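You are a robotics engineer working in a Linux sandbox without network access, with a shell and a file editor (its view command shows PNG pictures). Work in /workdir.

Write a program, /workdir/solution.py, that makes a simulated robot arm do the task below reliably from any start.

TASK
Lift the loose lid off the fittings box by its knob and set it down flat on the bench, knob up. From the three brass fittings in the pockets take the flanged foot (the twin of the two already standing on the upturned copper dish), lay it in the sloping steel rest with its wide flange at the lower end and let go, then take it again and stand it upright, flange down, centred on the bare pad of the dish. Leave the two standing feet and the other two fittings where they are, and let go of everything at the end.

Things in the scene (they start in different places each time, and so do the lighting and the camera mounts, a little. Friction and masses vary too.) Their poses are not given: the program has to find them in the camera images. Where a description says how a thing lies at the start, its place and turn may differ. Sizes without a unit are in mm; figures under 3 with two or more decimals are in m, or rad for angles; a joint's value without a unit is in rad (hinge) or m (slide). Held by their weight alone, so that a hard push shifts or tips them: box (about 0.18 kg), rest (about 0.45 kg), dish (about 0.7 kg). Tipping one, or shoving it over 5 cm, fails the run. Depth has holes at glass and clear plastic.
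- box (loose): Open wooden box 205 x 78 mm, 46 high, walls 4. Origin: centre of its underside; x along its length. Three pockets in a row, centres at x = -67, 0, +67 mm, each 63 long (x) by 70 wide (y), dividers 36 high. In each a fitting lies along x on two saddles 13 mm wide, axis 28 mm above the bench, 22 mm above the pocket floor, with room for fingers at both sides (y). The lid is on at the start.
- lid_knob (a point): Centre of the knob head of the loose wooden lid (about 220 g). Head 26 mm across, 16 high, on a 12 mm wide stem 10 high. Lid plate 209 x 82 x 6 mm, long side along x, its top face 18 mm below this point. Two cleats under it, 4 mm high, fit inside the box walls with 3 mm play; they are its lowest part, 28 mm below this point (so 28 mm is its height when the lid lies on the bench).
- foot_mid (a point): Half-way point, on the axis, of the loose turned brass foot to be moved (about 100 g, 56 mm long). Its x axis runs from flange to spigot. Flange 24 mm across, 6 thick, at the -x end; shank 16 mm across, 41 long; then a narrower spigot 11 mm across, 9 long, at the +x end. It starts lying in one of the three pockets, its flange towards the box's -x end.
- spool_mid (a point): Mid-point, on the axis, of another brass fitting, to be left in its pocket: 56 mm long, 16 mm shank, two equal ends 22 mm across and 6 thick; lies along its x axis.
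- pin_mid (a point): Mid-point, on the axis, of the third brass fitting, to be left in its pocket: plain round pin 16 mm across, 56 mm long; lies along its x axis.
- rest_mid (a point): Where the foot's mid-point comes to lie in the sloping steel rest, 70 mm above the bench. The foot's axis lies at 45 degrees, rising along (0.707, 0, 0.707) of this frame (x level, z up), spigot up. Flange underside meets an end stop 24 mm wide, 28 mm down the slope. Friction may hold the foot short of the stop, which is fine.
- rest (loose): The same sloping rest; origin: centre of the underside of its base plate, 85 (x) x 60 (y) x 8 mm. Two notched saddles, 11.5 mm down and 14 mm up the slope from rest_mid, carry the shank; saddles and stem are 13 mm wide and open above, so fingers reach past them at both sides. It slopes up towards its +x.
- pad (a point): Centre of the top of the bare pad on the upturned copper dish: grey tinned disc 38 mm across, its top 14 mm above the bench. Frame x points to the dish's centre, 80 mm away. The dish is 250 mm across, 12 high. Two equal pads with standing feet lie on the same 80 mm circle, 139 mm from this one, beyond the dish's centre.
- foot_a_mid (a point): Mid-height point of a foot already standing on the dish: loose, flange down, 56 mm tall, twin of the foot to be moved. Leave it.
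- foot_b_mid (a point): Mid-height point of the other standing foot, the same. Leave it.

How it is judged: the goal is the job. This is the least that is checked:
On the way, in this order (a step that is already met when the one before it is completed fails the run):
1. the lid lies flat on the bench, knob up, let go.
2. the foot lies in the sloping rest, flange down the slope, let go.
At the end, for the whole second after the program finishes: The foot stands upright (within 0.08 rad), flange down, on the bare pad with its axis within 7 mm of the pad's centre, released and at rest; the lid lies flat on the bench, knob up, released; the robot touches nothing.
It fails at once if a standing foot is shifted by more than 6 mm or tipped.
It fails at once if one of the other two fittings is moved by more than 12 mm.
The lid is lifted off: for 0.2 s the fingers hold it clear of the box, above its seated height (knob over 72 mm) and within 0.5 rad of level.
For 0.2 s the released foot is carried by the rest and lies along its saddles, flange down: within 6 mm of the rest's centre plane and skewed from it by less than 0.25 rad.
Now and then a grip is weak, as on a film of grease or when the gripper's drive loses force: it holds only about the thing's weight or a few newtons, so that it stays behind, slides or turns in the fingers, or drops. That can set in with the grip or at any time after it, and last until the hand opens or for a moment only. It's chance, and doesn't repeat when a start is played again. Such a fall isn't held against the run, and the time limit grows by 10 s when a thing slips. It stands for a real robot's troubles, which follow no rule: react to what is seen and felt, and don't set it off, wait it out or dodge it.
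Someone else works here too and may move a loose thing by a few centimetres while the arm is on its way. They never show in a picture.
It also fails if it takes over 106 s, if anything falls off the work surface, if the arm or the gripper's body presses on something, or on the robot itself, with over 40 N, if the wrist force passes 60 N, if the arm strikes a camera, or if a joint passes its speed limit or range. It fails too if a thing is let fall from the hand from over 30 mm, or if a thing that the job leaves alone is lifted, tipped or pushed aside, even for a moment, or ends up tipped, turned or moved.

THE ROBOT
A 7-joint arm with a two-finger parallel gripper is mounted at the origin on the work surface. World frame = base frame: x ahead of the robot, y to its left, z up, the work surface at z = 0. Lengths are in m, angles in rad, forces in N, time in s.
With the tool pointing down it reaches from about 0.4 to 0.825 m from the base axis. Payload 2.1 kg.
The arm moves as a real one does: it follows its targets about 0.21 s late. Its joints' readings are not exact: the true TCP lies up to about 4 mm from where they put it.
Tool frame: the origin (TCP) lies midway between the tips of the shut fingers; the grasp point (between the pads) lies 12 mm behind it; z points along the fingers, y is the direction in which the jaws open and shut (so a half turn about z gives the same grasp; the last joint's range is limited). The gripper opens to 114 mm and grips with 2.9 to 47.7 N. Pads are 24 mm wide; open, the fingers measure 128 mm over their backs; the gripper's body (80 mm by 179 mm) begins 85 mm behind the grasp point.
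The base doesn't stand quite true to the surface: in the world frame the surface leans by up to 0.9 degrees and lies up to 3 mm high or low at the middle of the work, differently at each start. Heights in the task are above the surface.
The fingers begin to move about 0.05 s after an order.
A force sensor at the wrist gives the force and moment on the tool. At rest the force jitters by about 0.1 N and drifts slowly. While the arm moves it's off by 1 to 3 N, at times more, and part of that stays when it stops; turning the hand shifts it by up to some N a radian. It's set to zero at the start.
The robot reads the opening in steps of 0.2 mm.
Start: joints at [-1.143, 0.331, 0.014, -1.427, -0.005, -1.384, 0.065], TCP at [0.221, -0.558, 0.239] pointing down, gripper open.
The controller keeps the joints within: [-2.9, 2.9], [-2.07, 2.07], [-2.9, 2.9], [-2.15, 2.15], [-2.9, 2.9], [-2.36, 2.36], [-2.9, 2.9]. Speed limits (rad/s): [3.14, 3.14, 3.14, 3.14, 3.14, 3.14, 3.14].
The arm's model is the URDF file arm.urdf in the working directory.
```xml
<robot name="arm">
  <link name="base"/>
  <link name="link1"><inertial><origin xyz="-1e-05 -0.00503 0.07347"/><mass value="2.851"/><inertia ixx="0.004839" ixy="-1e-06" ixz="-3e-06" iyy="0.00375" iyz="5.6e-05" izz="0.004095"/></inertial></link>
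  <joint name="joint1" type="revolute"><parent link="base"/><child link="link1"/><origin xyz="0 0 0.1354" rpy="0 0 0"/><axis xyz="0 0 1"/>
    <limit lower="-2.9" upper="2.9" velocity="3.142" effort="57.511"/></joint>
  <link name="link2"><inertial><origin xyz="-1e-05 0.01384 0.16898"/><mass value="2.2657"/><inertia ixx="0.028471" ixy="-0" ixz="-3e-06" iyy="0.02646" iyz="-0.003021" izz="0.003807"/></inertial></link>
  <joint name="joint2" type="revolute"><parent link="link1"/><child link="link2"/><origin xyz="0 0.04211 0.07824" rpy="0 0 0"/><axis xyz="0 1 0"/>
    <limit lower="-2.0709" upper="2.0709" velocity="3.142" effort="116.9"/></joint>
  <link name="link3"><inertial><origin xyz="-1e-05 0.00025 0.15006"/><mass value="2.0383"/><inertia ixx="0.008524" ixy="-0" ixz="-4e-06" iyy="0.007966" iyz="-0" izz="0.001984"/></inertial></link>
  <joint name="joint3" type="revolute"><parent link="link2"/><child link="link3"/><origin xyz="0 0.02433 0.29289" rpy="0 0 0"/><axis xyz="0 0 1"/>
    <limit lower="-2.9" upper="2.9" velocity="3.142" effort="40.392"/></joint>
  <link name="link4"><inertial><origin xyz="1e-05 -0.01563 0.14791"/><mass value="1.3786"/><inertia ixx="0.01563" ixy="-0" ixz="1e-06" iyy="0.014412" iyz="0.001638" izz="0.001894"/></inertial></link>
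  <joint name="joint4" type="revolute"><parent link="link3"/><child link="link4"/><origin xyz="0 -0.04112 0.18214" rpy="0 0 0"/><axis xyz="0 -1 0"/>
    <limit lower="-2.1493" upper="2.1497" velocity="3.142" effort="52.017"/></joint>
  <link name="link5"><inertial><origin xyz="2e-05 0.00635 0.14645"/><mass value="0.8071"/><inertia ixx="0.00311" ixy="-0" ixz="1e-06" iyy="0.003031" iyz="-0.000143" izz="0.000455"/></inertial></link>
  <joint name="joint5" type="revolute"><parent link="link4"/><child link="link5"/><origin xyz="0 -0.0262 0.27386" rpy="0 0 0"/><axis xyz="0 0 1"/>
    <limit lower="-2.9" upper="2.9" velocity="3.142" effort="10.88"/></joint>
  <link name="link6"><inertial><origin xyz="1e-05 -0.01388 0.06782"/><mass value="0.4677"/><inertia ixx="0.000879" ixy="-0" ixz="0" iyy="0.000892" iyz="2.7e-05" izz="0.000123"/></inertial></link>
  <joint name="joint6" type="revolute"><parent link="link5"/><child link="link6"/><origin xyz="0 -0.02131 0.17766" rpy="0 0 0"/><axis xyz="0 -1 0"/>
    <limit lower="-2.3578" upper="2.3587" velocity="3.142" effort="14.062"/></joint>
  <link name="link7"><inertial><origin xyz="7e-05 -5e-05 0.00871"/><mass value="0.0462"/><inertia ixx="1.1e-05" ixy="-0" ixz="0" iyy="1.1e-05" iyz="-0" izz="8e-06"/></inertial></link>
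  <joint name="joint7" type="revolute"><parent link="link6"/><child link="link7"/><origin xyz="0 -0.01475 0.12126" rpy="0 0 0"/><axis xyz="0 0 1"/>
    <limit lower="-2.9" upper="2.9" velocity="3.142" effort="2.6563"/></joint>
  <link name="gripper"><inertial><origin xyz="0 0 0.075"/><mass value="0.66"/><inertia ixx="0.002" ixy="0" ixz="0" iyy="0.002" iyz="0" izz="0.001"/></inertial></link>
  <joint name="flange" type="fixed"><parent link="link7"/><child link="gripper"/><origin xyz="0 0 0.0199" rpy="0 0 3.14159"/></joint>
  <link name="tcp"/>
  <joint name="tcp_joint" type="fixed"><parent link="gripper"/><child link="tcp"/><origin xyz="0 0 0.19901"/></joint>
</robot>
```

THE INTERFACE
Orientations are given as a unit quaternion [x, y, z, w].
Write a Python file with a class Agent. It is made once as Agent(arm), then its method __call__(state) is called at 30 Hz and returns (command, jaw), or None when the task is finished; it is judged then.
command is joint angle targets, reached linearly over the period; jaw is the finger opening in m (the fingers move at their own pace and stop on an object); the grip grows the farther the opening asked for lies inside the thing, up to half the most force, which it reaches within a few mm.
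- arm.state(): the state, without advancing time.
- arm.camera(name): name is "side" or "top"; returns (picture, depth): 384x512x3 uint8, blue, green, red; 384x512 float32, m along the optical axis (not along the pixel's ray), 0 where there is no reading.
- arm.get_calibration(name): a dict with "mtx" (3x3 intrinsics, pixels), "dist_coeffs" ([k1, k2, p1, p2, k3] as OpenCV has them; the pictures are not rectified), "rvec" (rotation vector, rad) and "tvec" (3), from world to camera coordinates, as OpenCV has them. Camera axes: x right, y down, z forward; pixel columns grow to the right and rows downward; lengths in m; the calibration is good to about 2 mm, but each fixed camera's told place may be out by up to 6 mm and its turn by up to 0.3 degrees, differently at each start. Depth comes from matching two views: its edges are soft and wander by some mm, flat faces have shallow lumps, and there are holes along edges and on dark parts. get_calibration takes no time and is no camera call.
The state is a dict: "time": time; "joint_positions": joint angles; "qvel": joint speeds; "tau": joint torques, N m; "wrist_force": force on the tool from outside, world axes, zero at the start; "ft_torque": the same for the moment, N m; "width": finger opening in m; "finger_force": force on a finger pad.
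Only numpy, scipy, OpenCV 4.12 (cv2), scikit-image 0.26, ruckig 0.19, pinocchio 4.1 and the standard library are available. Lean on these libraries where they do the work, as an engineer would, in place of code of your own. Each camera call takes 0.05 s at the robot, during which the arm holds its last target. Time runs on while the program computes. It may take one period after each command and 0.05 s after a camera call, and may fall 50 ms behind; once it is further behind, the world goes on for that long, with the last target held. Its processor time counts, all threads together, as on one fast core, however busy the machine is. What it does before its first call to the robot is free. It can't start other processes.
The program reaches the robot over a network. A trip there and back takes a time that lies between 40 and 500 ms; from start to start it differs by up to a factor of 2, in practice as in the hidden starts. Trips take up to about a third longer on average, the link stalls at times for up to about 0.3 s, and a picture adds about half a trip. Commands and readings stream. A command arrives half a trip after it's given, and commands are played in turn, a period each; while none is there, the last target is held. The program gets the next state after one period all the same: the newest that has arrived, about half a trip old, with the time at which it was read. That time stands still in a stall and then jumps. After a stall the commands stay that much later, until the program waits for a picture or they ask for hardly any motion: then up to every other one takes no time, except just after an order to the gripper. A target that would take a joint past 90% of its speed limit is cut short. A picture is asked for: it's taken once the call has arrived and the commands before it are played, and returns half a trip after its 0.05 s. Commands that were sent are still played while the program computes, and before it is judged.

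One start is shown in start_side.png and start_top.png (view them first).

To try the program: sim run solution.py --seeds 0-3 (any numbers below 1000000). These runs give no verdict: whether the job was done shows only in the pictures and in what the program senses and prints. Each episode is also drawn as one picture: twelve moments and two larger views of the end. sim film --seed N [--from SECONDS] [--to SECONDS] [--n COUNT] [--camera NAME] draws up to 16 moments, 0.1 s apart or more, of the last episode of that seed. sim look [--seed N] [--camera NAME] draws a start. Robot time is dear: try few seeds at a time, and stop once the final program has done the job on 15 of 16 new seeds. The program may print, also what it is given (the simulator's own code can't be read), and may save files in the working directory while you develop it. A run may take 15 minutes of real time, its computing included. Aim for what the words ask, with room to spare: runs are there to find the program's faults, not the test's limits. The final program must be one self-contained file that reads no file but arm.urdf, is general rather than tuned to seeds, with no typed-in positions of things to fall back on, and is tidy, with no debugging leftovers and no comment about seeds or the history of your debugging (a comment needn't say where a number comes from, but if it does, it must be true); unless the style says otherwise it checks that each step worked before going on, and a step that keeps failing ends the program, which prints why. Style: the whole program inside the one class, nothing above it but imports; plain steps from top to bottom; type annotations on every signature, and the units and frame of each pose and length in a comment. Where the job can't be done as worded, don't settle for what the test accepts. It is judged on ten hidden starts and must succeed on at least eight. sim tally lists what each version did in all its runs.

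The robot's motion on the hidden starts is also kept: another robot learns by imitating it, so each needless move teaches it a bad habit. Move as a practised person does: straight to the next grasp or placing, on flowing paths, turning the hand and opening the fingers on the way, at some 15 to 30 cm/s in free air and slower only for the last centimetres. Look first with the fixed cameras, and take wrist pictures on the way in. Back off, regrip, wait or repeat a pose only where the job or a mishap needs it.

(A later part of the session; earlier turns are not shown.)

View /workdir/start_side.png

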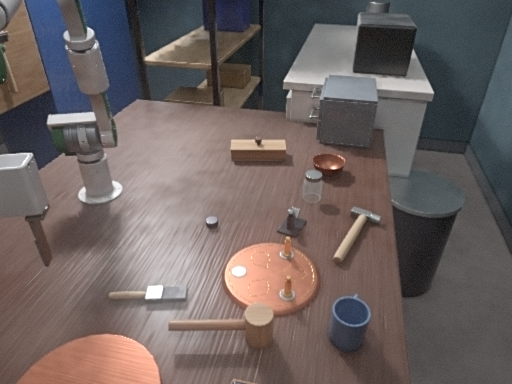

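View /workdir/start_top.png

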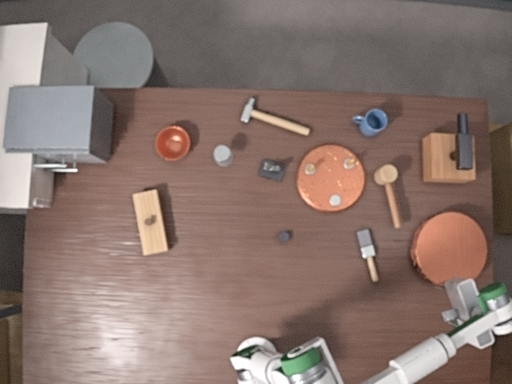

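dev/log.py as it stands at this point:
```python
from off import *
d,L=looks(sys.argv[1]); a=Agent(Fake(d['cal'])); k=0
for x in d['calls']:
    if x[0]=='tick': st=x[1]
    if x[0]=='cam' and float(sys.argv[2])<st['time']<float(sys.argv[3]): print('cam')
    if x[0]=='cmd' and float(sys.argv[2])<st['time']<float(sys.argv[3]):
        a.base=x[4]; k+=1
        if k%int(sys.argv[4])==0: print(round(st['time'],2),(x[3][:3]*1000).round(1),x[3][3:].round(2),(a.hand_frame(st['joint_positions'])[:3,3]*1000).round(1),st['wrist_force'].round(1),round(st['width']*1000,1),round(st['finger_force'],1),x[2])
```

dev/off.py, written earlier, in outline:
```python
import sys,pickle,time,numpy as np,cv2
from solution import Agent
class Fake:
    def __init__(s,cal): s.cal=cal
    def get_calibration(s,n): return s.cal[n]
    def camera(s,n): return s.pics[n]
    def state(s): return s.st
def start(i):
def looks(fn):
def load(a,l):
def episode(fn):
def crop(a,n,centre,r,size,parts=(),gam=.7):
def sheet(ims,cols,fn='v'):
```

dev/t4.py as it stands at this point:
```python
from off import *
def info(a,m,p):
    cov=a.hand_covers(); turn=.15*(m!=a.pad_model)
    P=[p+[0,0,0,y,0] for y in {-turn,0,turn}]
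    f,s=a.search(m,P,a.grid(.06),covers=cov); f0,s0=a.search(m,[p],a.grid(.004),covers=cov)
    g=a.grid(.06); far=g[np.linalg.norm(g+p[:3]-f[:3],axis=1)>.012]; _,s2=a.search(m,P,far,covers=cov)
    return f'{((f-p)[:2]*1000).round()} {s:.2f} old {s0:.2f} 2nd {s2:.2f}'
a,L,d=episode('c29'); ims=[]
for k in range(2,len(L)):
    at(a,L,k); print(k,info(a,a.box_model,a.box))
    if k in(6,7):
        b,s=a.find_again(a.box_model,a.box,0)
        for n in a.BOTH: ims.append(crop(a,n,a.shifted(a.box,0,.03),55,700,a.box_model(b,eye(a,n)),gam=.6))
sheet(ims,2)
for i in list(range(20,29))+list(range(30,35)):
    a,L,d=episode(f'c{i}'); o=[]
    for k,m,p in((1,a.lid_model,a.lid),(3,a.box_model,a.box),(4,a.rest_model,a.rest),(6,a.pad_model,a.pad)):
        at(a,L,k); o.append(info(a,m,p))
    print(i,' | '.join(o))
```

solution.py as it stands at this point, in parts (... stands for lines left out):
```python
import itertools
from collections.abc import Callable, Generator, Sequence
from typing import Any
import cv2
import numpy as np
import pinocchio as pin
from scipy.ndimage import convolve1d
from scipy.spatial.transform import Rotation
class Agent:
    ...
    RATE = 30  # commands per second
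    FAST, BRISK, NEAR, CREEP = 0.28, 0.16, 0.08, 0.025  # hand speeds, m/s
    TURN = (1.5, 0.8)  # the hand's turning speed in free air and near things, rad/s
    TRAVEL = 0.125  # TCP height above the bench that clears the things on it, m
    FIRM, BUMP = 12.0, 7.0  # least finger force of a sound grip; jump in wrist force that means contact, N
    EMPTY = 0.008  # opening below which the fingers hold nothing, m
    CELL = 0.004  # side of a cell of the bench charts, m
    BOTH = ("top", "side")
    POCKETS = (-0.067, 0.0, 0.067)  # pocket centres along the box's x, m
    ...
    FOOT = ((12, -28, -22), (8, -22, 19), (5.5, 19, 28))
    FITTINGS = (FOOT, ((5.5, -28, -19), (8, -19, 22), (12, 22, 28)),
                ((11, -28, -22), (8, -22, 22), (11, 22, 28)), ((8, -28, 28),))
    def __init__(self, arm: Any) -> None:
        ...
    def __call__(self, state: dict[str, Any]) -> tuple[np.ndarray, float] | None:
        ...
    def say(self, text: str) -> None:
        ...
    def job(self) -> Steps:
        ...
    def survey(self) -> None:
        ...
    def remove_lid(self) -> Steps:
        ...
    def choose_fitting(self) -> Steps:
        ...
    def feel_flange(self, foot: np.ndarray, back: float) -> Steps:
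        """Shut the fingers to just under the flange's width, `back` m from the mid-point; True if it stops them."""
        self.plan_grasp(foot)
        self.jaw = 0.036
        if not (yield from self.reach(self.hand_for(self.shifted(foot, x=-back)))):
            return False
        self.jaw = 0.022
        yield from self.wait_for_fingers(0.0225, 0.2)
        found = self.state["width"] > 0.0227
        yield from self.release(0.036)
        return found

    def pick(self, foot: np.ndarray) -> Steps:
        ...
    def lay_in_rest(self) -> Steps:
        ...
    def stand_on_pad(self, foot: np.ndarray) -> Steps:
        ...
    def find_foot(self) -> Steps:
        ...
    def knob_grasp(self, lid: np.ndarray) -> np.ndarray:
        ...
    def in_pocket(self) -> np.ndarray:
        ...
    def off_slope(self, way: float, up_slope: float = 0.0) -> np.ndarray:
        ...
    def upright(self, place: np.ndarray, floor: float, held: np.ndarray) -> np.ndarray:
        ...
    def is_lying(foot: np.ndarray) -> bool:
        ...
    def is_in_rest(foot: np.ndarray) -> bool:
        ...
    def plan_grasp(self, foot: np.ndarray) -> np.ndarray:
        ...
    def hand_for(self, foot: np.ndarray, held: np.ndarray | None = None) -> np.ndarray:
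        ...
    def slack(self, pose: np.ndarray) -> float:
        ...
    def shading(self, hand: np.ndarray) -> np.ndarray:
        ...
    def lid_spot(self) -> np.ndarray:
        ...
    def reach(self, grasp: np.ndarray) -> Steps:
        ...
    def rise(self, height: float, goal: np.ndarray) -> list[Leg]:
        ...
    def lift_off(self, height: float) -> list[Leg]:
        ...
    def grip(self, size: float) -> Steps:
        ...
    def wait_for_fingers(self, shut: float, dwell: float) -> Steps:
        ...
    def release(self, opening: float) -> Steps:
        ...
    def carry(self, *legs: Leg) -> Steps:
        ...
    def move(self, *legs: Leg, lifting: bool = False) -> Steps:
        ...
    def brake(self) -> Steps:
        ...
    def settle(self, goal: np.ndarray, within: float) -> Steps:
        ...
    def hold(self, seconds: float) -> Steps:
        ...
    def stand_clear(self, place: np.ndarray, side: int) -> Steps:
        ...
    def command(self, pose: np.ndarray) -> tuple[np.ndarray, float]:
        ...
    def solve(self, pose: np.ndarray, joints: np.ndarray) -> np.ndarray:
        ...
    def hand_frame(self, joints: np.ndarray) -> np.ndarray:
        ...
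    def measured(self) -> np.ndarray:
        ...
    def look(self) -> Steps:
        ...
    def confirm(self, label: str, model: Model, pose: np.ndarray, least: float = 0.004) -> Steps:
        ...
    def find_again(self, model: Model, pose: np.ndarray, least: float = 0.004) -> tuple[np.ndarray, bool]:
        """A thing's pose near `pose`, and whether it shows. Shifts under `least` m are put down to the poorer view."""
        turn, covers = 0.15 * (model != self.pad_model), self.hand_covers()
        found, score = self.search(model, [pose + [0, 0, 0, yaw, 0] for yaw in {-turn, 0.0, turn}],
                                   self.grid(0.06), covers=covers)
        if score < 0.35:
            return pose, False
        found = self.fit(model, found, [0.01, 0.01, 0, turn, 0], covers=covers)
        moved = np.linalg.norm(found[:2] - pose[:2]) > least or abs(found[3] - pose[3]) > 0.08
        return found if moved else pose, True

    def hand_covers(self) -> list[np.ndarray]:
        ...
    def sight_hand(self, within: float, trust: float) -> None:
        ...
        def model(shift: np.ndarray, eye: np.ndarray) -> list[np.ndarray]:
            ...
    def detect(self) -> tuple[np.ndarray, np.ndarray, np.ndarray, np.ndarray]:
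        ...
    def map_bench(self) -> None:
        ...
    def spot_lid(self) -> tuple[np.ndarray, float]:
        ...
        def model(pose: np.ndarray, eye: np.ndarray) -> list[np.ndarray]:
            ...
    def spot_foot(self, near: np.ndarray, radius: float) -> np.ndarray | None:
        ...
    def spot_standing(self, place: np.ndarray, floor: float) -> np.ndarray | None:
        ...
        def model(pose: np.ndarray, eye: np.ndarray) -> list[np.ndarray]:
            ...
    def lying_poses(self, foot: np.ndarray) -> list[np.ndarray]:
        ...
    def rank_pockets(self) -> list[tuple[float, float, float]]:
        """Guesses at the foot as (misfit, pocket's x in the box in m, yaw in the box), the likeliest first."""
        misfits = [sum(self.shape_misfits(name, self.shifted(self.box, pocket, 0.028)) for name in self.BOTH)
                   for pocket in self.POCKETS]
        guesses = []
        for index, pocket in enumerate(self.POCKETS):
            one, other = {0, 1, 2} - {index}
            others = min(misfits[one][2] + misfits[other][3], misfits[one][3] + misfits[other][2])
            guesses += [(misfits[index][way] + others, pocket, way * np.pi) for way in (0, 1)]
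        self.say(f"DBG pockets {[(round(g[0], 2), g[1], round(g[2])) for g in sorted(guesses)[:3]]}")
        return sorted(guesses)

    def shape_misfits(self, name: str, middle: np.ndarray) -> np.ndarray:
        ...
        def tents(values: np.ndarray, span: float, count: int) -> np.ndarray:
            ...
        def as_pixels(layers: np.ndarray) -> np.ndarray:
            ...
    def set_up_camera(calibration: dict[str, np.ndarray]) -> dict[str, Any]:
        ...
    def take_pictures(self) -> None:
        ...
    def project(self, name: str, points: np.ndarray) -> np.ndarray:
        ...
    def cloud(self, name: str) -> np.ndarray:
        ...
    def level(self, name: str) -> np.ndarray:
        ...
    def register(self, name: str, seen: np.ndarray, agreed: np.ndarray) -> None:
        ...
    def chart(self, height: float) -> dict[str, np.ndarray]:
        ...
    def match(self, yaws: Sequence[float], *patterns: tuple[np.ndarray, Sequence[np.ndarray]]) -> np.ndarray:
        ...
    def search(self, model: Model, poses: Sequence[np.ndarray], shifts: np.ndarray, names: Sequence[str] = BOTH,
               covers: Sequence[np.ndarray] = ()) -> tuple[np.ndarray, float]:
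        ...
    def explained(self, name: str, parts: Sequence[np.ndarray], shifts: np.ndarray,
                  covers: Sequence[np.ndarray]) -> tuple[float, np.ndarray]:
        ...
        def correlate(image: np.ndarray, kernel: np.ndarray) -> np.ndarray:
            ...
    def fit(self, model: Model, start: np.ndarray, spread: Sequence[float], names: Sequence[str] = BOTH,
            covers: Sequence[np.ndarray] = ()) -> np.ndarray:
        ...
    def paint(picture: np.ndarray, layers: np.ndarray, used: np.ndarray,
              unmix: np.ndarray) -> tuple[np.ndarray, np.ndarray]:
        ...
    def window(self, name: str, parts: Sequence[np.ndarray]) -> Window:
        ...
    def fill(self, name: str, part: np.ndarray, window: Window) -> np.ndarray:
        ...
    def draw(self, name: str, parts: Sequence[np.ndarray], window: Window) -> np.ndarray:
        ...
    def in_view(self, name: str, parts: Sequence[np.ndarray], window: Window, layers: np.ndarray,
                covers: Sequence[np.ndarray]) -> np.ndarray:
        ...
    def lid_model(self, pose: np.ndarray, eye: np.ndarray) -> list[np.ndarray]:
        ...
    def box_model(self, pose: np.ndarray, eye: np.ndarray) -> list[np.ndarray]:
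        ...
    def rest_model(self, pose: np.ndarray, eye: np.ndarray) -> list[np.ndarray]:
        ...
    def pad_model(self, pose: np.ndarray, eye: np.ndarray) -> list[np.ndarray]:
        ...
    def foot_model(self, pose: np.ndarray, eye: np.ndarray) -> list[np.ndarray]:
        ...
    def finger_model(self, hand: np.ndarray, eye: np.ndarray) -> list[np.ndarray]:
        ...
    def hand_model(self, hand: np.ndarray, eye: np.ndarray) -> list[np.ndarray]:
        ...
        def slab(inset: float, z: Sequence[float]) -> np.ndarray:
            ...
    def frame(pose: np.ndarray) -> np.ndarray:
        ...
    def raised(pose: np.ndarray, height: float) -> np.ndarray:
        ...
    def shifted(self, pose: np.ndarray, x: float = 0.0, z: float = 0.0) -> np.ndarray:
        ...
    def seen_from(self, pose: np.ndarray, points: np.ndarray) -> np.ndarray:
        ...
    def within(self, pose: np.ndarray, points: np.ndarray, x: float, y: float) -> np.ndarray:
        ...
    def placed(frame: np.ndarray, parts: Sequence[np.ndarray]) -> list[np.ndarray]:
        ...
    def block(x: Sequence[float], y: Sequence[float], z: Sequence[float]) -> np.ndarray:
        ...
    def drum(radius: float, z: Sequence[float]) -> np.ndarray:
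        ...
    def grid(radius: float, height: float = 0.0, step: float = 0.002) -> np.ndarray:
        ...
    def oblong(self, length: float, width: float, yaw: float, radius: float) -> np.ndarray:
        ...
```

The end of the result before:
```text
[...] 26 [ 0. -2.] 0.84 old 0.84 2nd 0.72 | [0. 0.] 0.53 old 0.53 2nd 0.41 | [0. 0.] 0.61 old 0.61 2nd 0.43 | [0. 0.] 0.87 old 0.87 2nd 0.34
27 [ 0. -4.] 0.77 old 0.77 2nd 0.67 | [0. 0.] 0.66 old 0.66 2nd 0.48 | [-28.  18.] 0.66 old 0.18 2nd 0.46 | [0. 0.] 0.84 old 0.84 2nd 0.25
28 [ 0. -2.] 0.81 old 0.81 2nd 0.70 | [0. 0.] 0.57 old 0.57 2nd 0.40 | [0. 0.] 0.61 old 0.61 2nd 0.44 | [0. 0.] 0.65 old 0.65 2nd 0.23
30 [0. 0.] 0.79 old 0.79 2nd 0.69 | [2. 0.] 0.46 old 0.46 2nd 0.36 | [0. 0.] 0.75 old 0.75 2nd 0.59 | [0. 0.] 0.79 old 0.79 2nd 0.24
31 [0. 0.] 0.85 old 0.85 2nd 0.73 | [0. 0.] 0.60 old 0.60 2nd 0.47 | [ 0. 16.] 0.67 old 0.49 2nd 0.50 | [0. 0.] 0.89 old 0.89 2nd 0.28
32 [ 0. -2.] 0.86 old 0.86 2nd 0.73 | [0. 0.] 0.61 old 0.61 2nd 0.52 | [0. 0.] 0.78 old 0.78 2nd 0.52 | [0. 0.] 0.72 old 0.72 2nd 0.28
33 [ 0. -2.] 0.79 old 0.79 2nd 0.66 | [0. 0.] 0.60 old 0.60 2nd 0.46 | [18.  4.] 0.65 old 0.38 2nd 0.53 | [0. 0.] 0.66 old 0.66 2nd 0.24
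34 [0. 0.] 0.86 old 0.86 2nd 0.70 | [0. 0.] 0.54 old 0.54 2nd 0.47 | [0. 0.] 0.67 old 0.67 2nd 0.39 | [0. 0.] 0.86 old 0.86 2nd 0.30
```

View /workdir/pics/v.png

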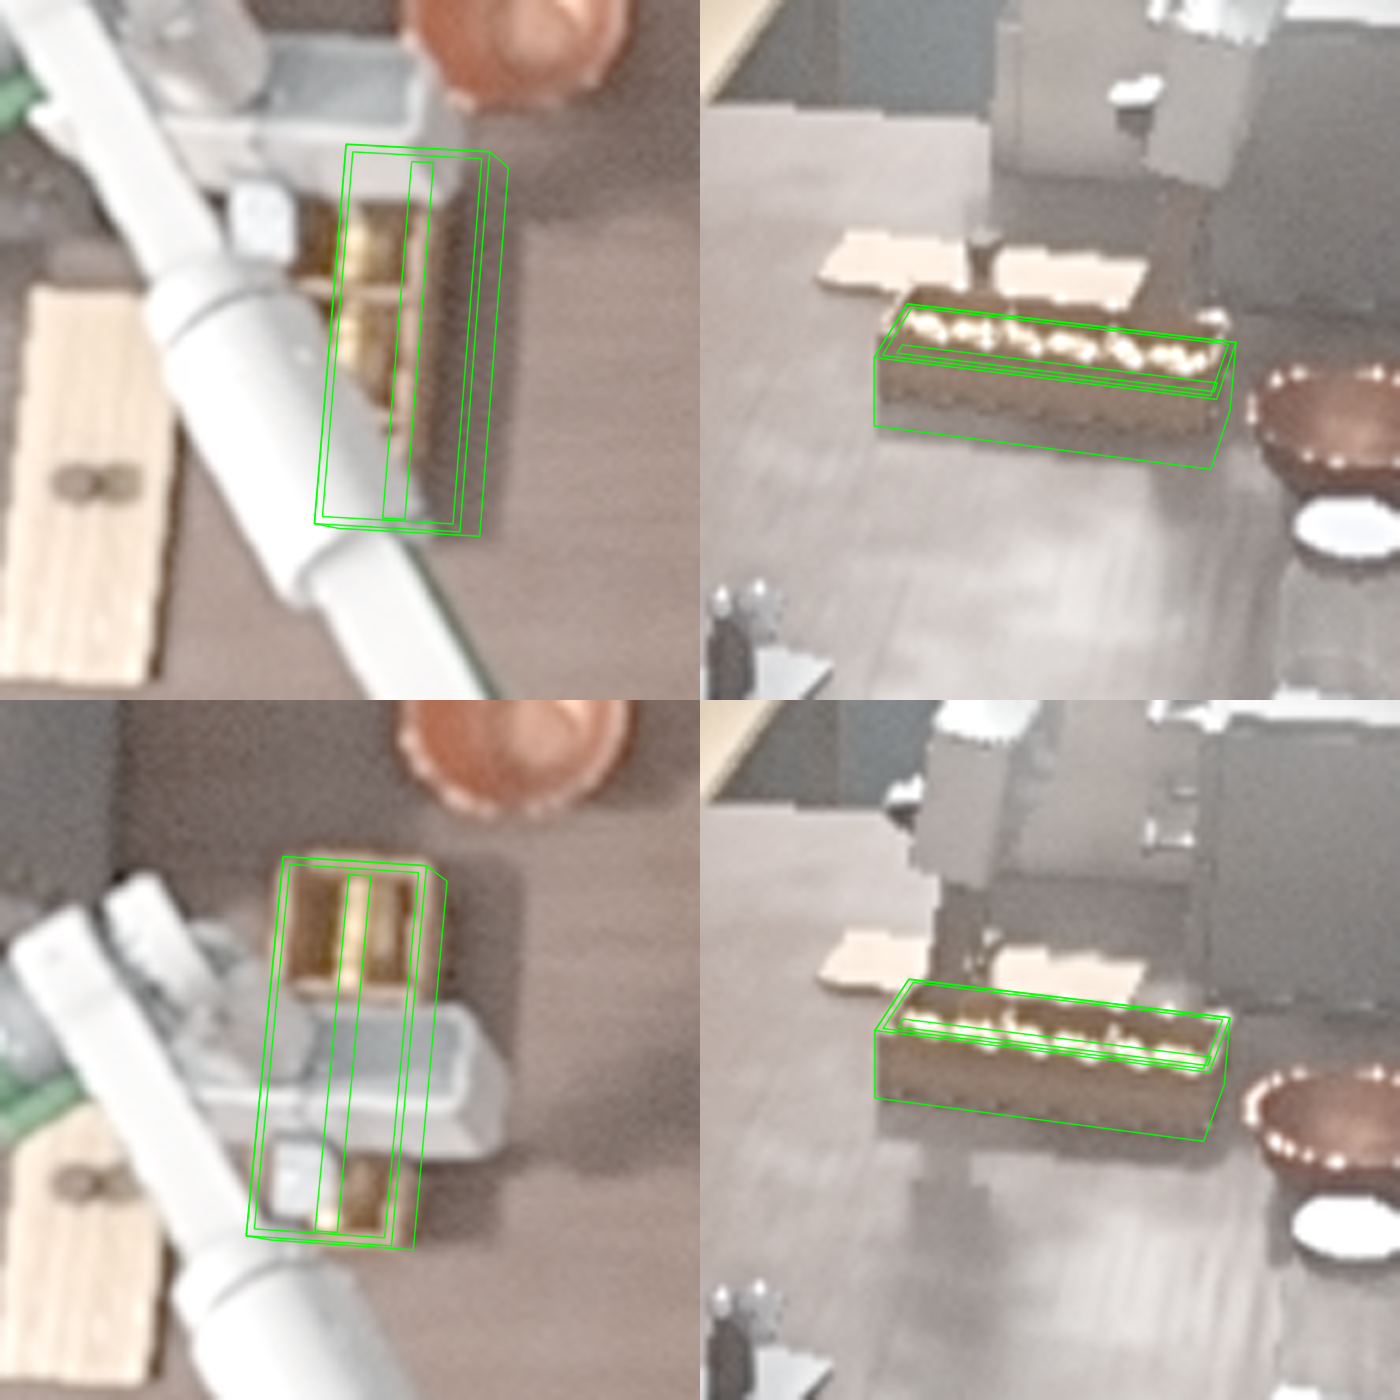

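```bash
cd /workdir && export OMP_NUM_THREADS=1 && python - <<'E'
s=open('solution.py').read()
def R(a,b):
    global s
    assert s.count(a)==1,a
    s=s.replace(a,b)
R('''        if score < 0.35:
            return pose, False
''','''        if score < 0.35:
            return pose, False
        if score < self.search(model, [pose], self.grid(0.004), covers=covers)[1] + 0.05:
            found = pose
''')
R('''self.wait_for_fingers(0.0225, 0.2)
        found = self.state["width"] > 0.0227''','''self.wait_for_fingers(0.0223, 0.2)
        found = self.state["width"] > 0.0223''')
R("round(g[0], 2), g[1]","round(float(g[0]), 2), g[1]")
open('solution.py','w').write(s)
E
python dev/log.py c34 26 41 4; cat > dev/t4.py <<'E'
from off import *
a,L,d=episode('c34'); ims=[]
for k in (5,6,7,8,9):
    at(a,L,k)
    if k==5: a.rest=a.find_again(a.rest_model,a.rest)[0]; f=a.off_slope(0); ex=lambda e:a.rest_model(a.rest,e)
    else:
        f=a.spot_standing(a.pad[:2],.014) if k in(7,9) else np.r_[a.pad[:2],.092,0,-np.pi/2]; ex=lambda e:a.pad_model(a.pad,e)
    for n in a.BOTH: ims+=[crop(a,n,f,24,400),crop(a,n,f,24,400,a.foot_model(f,eye(a,n))+ex(eye(a,n)))]
sheet(ims,4)
E
python dev/t4.py
```

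View /workdir/pics/v.png

```text
26.69 [ 456.1 -309.2   77.8] [-1.74 -0.44] [ 456.2 -309.3   81. ] [ 0.  -0.1 -0.7] 15.4 23.8 0.0
26.82 [ 456.  -308.8   65.3] [-1.74 -0.44] [ 456.2 -309.3   80.9] [-0.   0.  -0.7] 15.4 23.8 0.0
26.93 [ 455.8 -308.5   50.6] [-1.74 -0.44] [ 456.2 -309.3   80.7] [-0.1 -0.  -1. ] 15.4 23.8 0.0
27.09 [ 455.8 -308.5   40.8] [-1.74 -0.44] [ 456.4 -309.2   76.1] [ 0.3 -0.3 -0.7] 15.4 23.8 0.0
27.21 [ 455.8 -308.5   35.3] [-1.74 -0.44] [ 456.5 -308.6   67.4] [-0.2 -0.5 -1.4] 15.4 23.8 0.0
27.36 [ 455.8 -308.5   31.9] [-1.74 -0.44] [ 456.4 -307.8   53.4] [-0.5 -1.3 -0.9] 15.4 23.8 0.0
27.49 [ 455.8 -308.5   29.7] [-1.74 -0.44] [ 456.2 -307.8   43.6] [-0.5 -0.9 -1.4] 15.4 23.8 0.0
27.62 [ 455.8 -308.5   29.2] [-1.74 -0.44] [ 456.  -308.1   37.3] [ 0.2 -0.1 -1. ] 15.4 23.8 0.0
27.76 [ 455.8 -308.5   29.1] [-1.74 -0.44] [ 456.  -308.4   33.2] [-0.4 -0.1 -1.4] 15.4 23.8 0.0
27.88 [ 455.8 -308.5   29.1] [-1.74 -0.44] [ 456.2 -309.    31.7] [-0.5  0.4  2.9] 15.4 23.8 0.0
28.02 [ 455.8 -308.5   29.1] [-1.74 -0.44] [ 456.3 -309.4   31.7] [0.1 0.7 6.8] 15.4 23.8 0.0
28.16 [ 455.8 -308.5   29.1] [-1.74 -0.44] [ 456.3 -309.6   31.7] [0.1 0.9 7.4] 15.4 23.8 0.0
28.25 [ 455.8 -308.5   29.1] [-1.74 -0.44] [ 456.3 -309.6   31.7] [-0.   1.   7.4] 15.4 23.8 0.0
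28.43 [ 455.8 -308.5   29.1] [-1.74 -0.44] [ 456.3 -309.6   31.7] [0.3 0.9 7.1] 15.4 23.8 0.0
28.55 [ 455.8 -308.5   29.1] [-1.74 -0.44] [ 456.3 -309.6   31.7] [0.1 0.9 7.2] 15.4 23.8 0.045
28.69 [ 455.8 -308.5   29.1] [-1.74 -0.44] [ 456.3 -309.6   31.7] [0.2 0.6 6.9] 15.6 11.2 0.045
28.82 [ 455.8 -308.5   29.1] [-1.74 -0.44] [ 456.2 -308.8   29.2] [ 0.1 -0.5 -0.2] 28.9 0.0 0.045
28.95 [ 455.8 -308.3   29.5] [-1.74 -0.44] [ 456.  -308.6   28.9] [ 0.  -0.5 -0. ] 42.9 0.0 0.045
29.09 [ 456.1 -306.6   33.1] [-1.74 -0.44] [ 455.9 -308.6   28.8] [-0.2 -0.4  0.3] 45.0 0.0 0.045
29.22 [ 457.5 -298.5   44.2] [-1.74 -0.44] [ 455.9 -308.6   28.8] [-0.1 -0.3 -0. ] 45.0 0.0 0.045
29.33 [ 460.9 -278.7   64.3] [-1.74 -0.44] [ 455.5 -308.4   28.7] [ 0.3 -0.7 -0.4] 45.0 0.0 0.045
29.49 [ 465.1 -253.5   87.7] [-1.74 -0.44] [ 452.4 -306.5   31.9] [-0.7 -1.7 -0.1] 45.0 0.0 0.045
29.62 [ 467.7 -238.2  101.8] [-1.74 -0.44] [ 454.3 -298.6   41.7] [ 0.2 -0.8 -0.7] 45.0 0.0 0.045
29.72 [ 468.2 -235.2  104.6] [-1.74 -0.44] [ 457.6 -287.4   54.2] [-0.   0.1 -0.4] 45.0 0.0 0.045
29.88 [ 468.2 -235.2  104.7] [-1.74 -0.44] [ 463.3 -262.8   78.2] [ 1.  -0.7  1.6] 45.0 0.0 0.045
30.02 [ 468.2 -235.2  104.7] [-1.74 -0.44] [ 467.3 -243.7   95. ] [0.  0.8 1.4] 45.0 0.0 0.045
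cam
cam
30.97 [ 468.1 -236.4  104.7] [-1.74 -0.44] [ 468.2 -235.2  104.6] [-0.1 -0.4 -0.3] 45.0 0.0 0.048
31.1 [ 466.4 -250.   105.6] [-1.74 -0.44] [ 468.2 -235.2  104.6] [-0.  -0.5 -0.3] 45.0 0.0 0.048
31.24 [ 462.5 -280.8  107.3] [-1.74 -0.44] [ 468.2 -235.2  104.7] [-0.2 -0.5 -0.3] 47.8 0.0 0.048
31.34 [ 459.2 -306.8  102.8] [-1.74 -0.44] [ 468.1 -236.6  104.8] [ 0.3 -0.4 -0.3] 48.0 0.0 0.048
31.51 [ 458.3 -314.5   86.5] [-1.74 -0.44] [ 466.5 -254.8  106.8] [-0.2 -0.3  0.6] 48.0 0.0 0.048
31.63 [ 458.2 -314.8   67.1] [-1.74 -0.44] [ 464.  -279.2  108.2] [-0.5 -0.5  0. ] 48.0 0.0 0.048
31.77 [ 458.2 -314.8   52.8] [-1.74 -0.44] [ 459.2 -304.3  102. ] [ 0.1 -0.8 -0.6] 48.0 0.0 0.048
31.89 [ 458.2 -314.8   42. ] [-1.74 -0.44] [ 458.8 -314.4   90.9] [ 0.3 -0.6 -0.5] 48.0 0.0 0.048
32.03 [ 458.2 -314.8   33.9] [-1.74 -0.44] [ 461.2 -312.1   71.8] [-0.2  0.7  0.2] 48.0 0.0 0.048
32.17 [ 458.2 -314.8   31.3] [-1.74 -0.44] [ 459.9 -313.4   56.9] [ 0.1 -0.9  0. ] 48.0 0.0 0.048
32.3 [ 458.2 -314.8   31.1] [-1.74 -0.44] [ 459.  -314.3   45. ] [-0.2 -0.4  0.3] 48.0 0.0 0.048
32.42 [ 458.2 -314.8   31.1] [-1.74 -0.44] [ 458.7 -314.3   37.6] [-0.3 -1.1 -0.3] 48.0 0.0 0.048
32.55 [ 458.2 -314.8   31.1] [-1.74 -0.44] [ 458.7 -314.3   33.3] [-0.8 -0.7 -0.1] 48.0 0.0 0.0
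32.71 [ 458.2 -314.8   31.1] [-1.74 -0.44] [ 458.8 -314.3   31.7] [-0.1 -0.6 -0.3] 48.0 0.0 0.0
32.84 [ 458.2 -314.8   31.1] [-1.74 -0.44] [ 458.5 -314.6   31.4] [ 0.  -0.6  0.1] 43.3 0.0 0.0
32.96 [ 458.2 -314.8   31.1] [-1.74 -0.44] [ 458.4 -314.7   31.3] [-0.1 -0.7  0.1] 28.9 0.0 0.0
33.11 [ 458.2 -314.8   31.2] [-1.74 -0.44] [ 458.3 -314.8   31.2] [ 0.3 -0.7 -0.3] 15.4 23.8 0.0
33.24 [ 458.2 -314.8   32.1] [-1.74 -0.44] [ 458.3 -314.7   31.2] [ 0.  -0.5 -0.1] 15.6 17.8 0.0
33.37 [ 458.2 -314.8   33.2] [-1.74 -0.44] [ 458.3 -314.7   31.2] [ 0.2 -0.6  0.1] 15.8 6.0 0.0
33.51 [ 458.2 -314.8   33.3] [-1.74 -0.44] [ 458.3 -314.7   31.2] [ 0.1 -0.8 -0.1] 15.8 5.9 0.0
33.63 [ 458.2 -314.8   32.6] [-1.74 -0.44] [ 458.2 -314.7   31.2] [ 0.3 -0.6 -0. ] 15.8 5.9 0.0
33.77 [ 458.2 -314.8   31.5] [-1.74 -0.44] [ 457.5 -314.4   31.2] [-0.  -0.8  0. ] 15.8 5.9 0.0
33.91 [ 458.2 -314.8   31.2] [-1.74 -0.44] [ 457.2 -314.2   31.1] [-0.2 -0.8 -0.1] 15.8 5.9 0.0
34.03 [ 458.2 -314.8   31.1] [-1.74 -0.44] [ 457.2 -314.2   31.2] [-0.3 -0.6 -0.6] 15.8 5.9 0.035378
34.13 [ 458.2 -314.8   31.1] [-1.74 -0.44] [ 457.3 -314.2   31.2] [-0.4 -0.4 -0.2] 15.8 5.9 0.035378
34.3 [ 458.2 -314.8   31.1] [-1.74 -0.44] [ 457.9 -314.6   31.3] [-0.  -0.7  0.1] 25.2 0.0 0.035378
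34.44 [ 458.2 -314.8   31.1] [-1.74 -0.44] [ 458.1 -314.7   31.3] [-0.  -0.7  0.1] 34.7 0.0 0.0
34.57 [ 458.2 -314.8   31.1] [-1.74 -0.44] [ 458.2 -314.7   31.3] [-0.2 -0.5  0.2] 35.4 0.0 0.0
34.71 [ 458.2 -314.8   31.1] [-1.74 -0.44] [ 458.2 -314.8   31.3] [-0.1 -0.6  0.2] 22.8 0.0 0.0
34.84 [ 458.2 -314.8   31.2] [-1.74 -0.44] [ 458.2 -314.8   31.3] [-0.3 -0.7 -0.1] 15.4 23.8 0.0
34.97 [ 458.2 -314.8   32.1] [-1.74 -0.44] [ 458.2 -314.8   31.3] [-0.2 -0.6 -0.1] 15.4 23.8 0.0
35.11 [ 458.2 -314.8   36.9] [-1.74 -0.44] [ 458.2 -314.8   31.3] [-0.  -0.5 -0. ] 15.4 23.8 0.0
35.24 [ 458.2 -314.6   49.3] [-1.74 -0.44] [ 458.2 -314.8   31.3] [-0.1 -0.7 -0.2] 15.4 23.8 0.0
35.37 [ 457.4 -312.5   69.2] [-1.74 -0.44] [ 457.9 -314.5   31.4] [ 0.5 -0.3 -1.1] 15.4 23.8 0.0
35.49 [ 456.1 -309.3   80.2] [-1.74 -0.44] [ 456.8 -314.4   34.7] [-0.1 -0.6 -1.9] 15.4 23.8 0.0
35.62 [ 455.8 -308.5   81.1] [-1.74 -0.44] [ 456.9 -314.8   45.8] [-0.4 -0.3 -1.9] 15.4 23.8 0.0
35.77 [ 455.8 -308.5   81.1] [-1.74 -0.44] [ 456.4 -314.7   63.3] [ 0.2 -0.5 -0.9] 15.4 23.8 0.0
35.9 [ 455.8 -308.5   81.1] [-1.74 -0.44] [ 456.1 -311.9   75.1] [-0.3 -0.5 -0.8] 15.4 23.8 0.0
cam
cam
36.78 [ 455.7 -309.3   79.6] [-1.74 -0.44] [ 455.8 -309.1   81.3] [-0.  -0.9 -1.4] 15.4 23.8 0.0
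36.84 [ 455.7 -308.9   69.5] [-1.74 -0.44] [ 455.8 -309.1   81.3] [-0.  -0.6 -1.7] 15.4 23.8 0.0
37.06 [ 455.8 -308.6   54.1] [-1.74 -0.44] [ 455.8 -309.1   81.3] [ 0.1 -0.7 -1.6] 15.4 23.8 0.0
37.19 [ 455.8 -308.5   42.9] [-1.74 -0.44] [ 456.  -309.1   81.3] [-0.1 -1.1 -1.4] 15.4 23.8 0.0
37.31 [ 455.8 -308.5   36.4] [-1.74 -0.44] [ 458.5 -309.7   80.3] [-0.2 -0.4 -0.5] 15.4 23.8 0.0
37.46 [ 455.8 -308.5   32.7] [-1.74 -0.44] [ 457.9 -309.3   67.8] [-0.6 -0.1 -1. ] 15.4 23.8 0.0
37.6 [ 455.8 -308.5   30.1] [-1.74 -0.44] [ 456.5 -308.9   53.4] [-0.6 -0.8 -0.9] 15.4 23.8 0.0
37.73 [ 455.8 -308.5   29.2] [-1.74 -0.44] [ 456.  -308.8   43.8] [-0.1 -1.4 -0.8] 15.4 23.8 0.0
37.83 [ 455.8 -308.5   29.1] [-1.74 -0.44] [ 455.9 -308.7   38.6] [-0.7 -0.4 -1.3] 15.4 23.8 0.0
37.98 [ 455.8 -308.5   29.1] [-1.74 -0.44] [ 455.8 -308.7   33.4] [-0.7 -1.  -1.5] 15.4 23.8 0.0
38.13 [ 455.8 -308.5   29.1] [-1.74 -0.44] [ 456.1 -309.2   31.5] [-0.7  0.1  3.3] 15.4 23.8 0.0
38.27 [ 455.8 -308.5   29.1] [-1.74 -0.44] [ 456.1 -309.5   31.4] [-0.2  0.7  6. ] 15.4 23.8 0.0
38.4 [ 455.8 -308.5   29.1] [-1.74 -0.44] [ 456.1 -309.6   31.4] [-0.3  0.8  6.6] 15.4 23.8 0.0
38.5 [ 455.8 -308.5   29.1] [-1.74 -0.44] [ 456.1 -309.7   31.4] [-0.2  0.6  6.5] 15.4 23.8 0.0
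38.66 [ 455.8 -308.5   29.1] [-1.74 -0.44] [ 456.1 -309.7   31.4] [-0.1  0.9  6.7] 15.4 23.8 0.0
38.8 [ 455.8 -308.5   29.1] [-1.74 -0.44] [ 456.1 -309.7   31.4] [-0.2  0.7  6.6] 15.4 23.8 0.045
38.93 [ 455.8 -308.5   29.1] [-1.74 -0.44] [ 456.1 -309.7   31.4] [-0.4  0.8  6.7] 15.4 23.8 0.045
39.07 [ 455.8 -308.5   29.1] [-1.74 -0.44] [ 457.2 -309.    30.1] [ 1.7  0.3 -1.7] 18.4 0.0 0.045
39.19 [ 455.8 -308.5   29.1] [-1.74 -0.44] [ 456.  -308.7   29. ] [-0.2 -0.6  0.4] 33.3 0.0 0.045
39.33 [ 455.9 -308.1   29.9] [-1.74 -0.44] [ 455.9 -308.6   28.8] [ 0.2 -0.3  0.2] 44.3 0.0 0.045
39.47 [ 456.3 -305.5   35. ] [-1.74 -0.44] [ 455.9 -308.6   28.8] [ 0.2 -0.4  0.2] 45.0 0.0 0.045
39.57 [ 458.1 -294.7   48.4] [-1.74 -0.44] [ 455.9 -308.6   28.8] [ 0.  -0.4  0.2] 45.0 0.0 0.045
39.69 [ 461.9 -272.3   70.3] [-1.74 -0.44] [ 455.4 -308.4   28.7] [ 0.1 -0.6  0.2] 45.0 0.0 0.045
39.87 [ 466.  -248.4   92.5] [-1.74 -0.44] [ 452.  -305.9   32.8] [-0.9 -2.  -0.4] 45.0 0.0 0.045
40.0 [ 468.  -236.7  103.3] [-1.74 -0.44] [ 456.  -297.5   42. ] [ 0.5 -0.6 -0.1] 45.0 0.0 0.045
40.12 [ 468.2 -235.2  104.7] [-1.74 -0.44] [ 456.9 -289.5   53.8] [-1.  -1.8 -1.3] 45.0 0.0 0.045
40.27 [ 468.2 -235.2  104.7] [-1.74 -0.44] [ 462.8 -267.3   74. ] [ 0.1 -0.3  0.7] 45.0 0.0 0.045
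40.4 [ 468.2 -235.2  104.7] [-1.74 -0.44] [ 466.9 -248.4   91.1] [0.7 0.4 0.9] 45.0 0.0 0.045
cam
cam
 30.9 s  DBG standing 47 [ 2.4 -6.3]
 41.0 s  DBG standing 49 [1.9 3.4]
```

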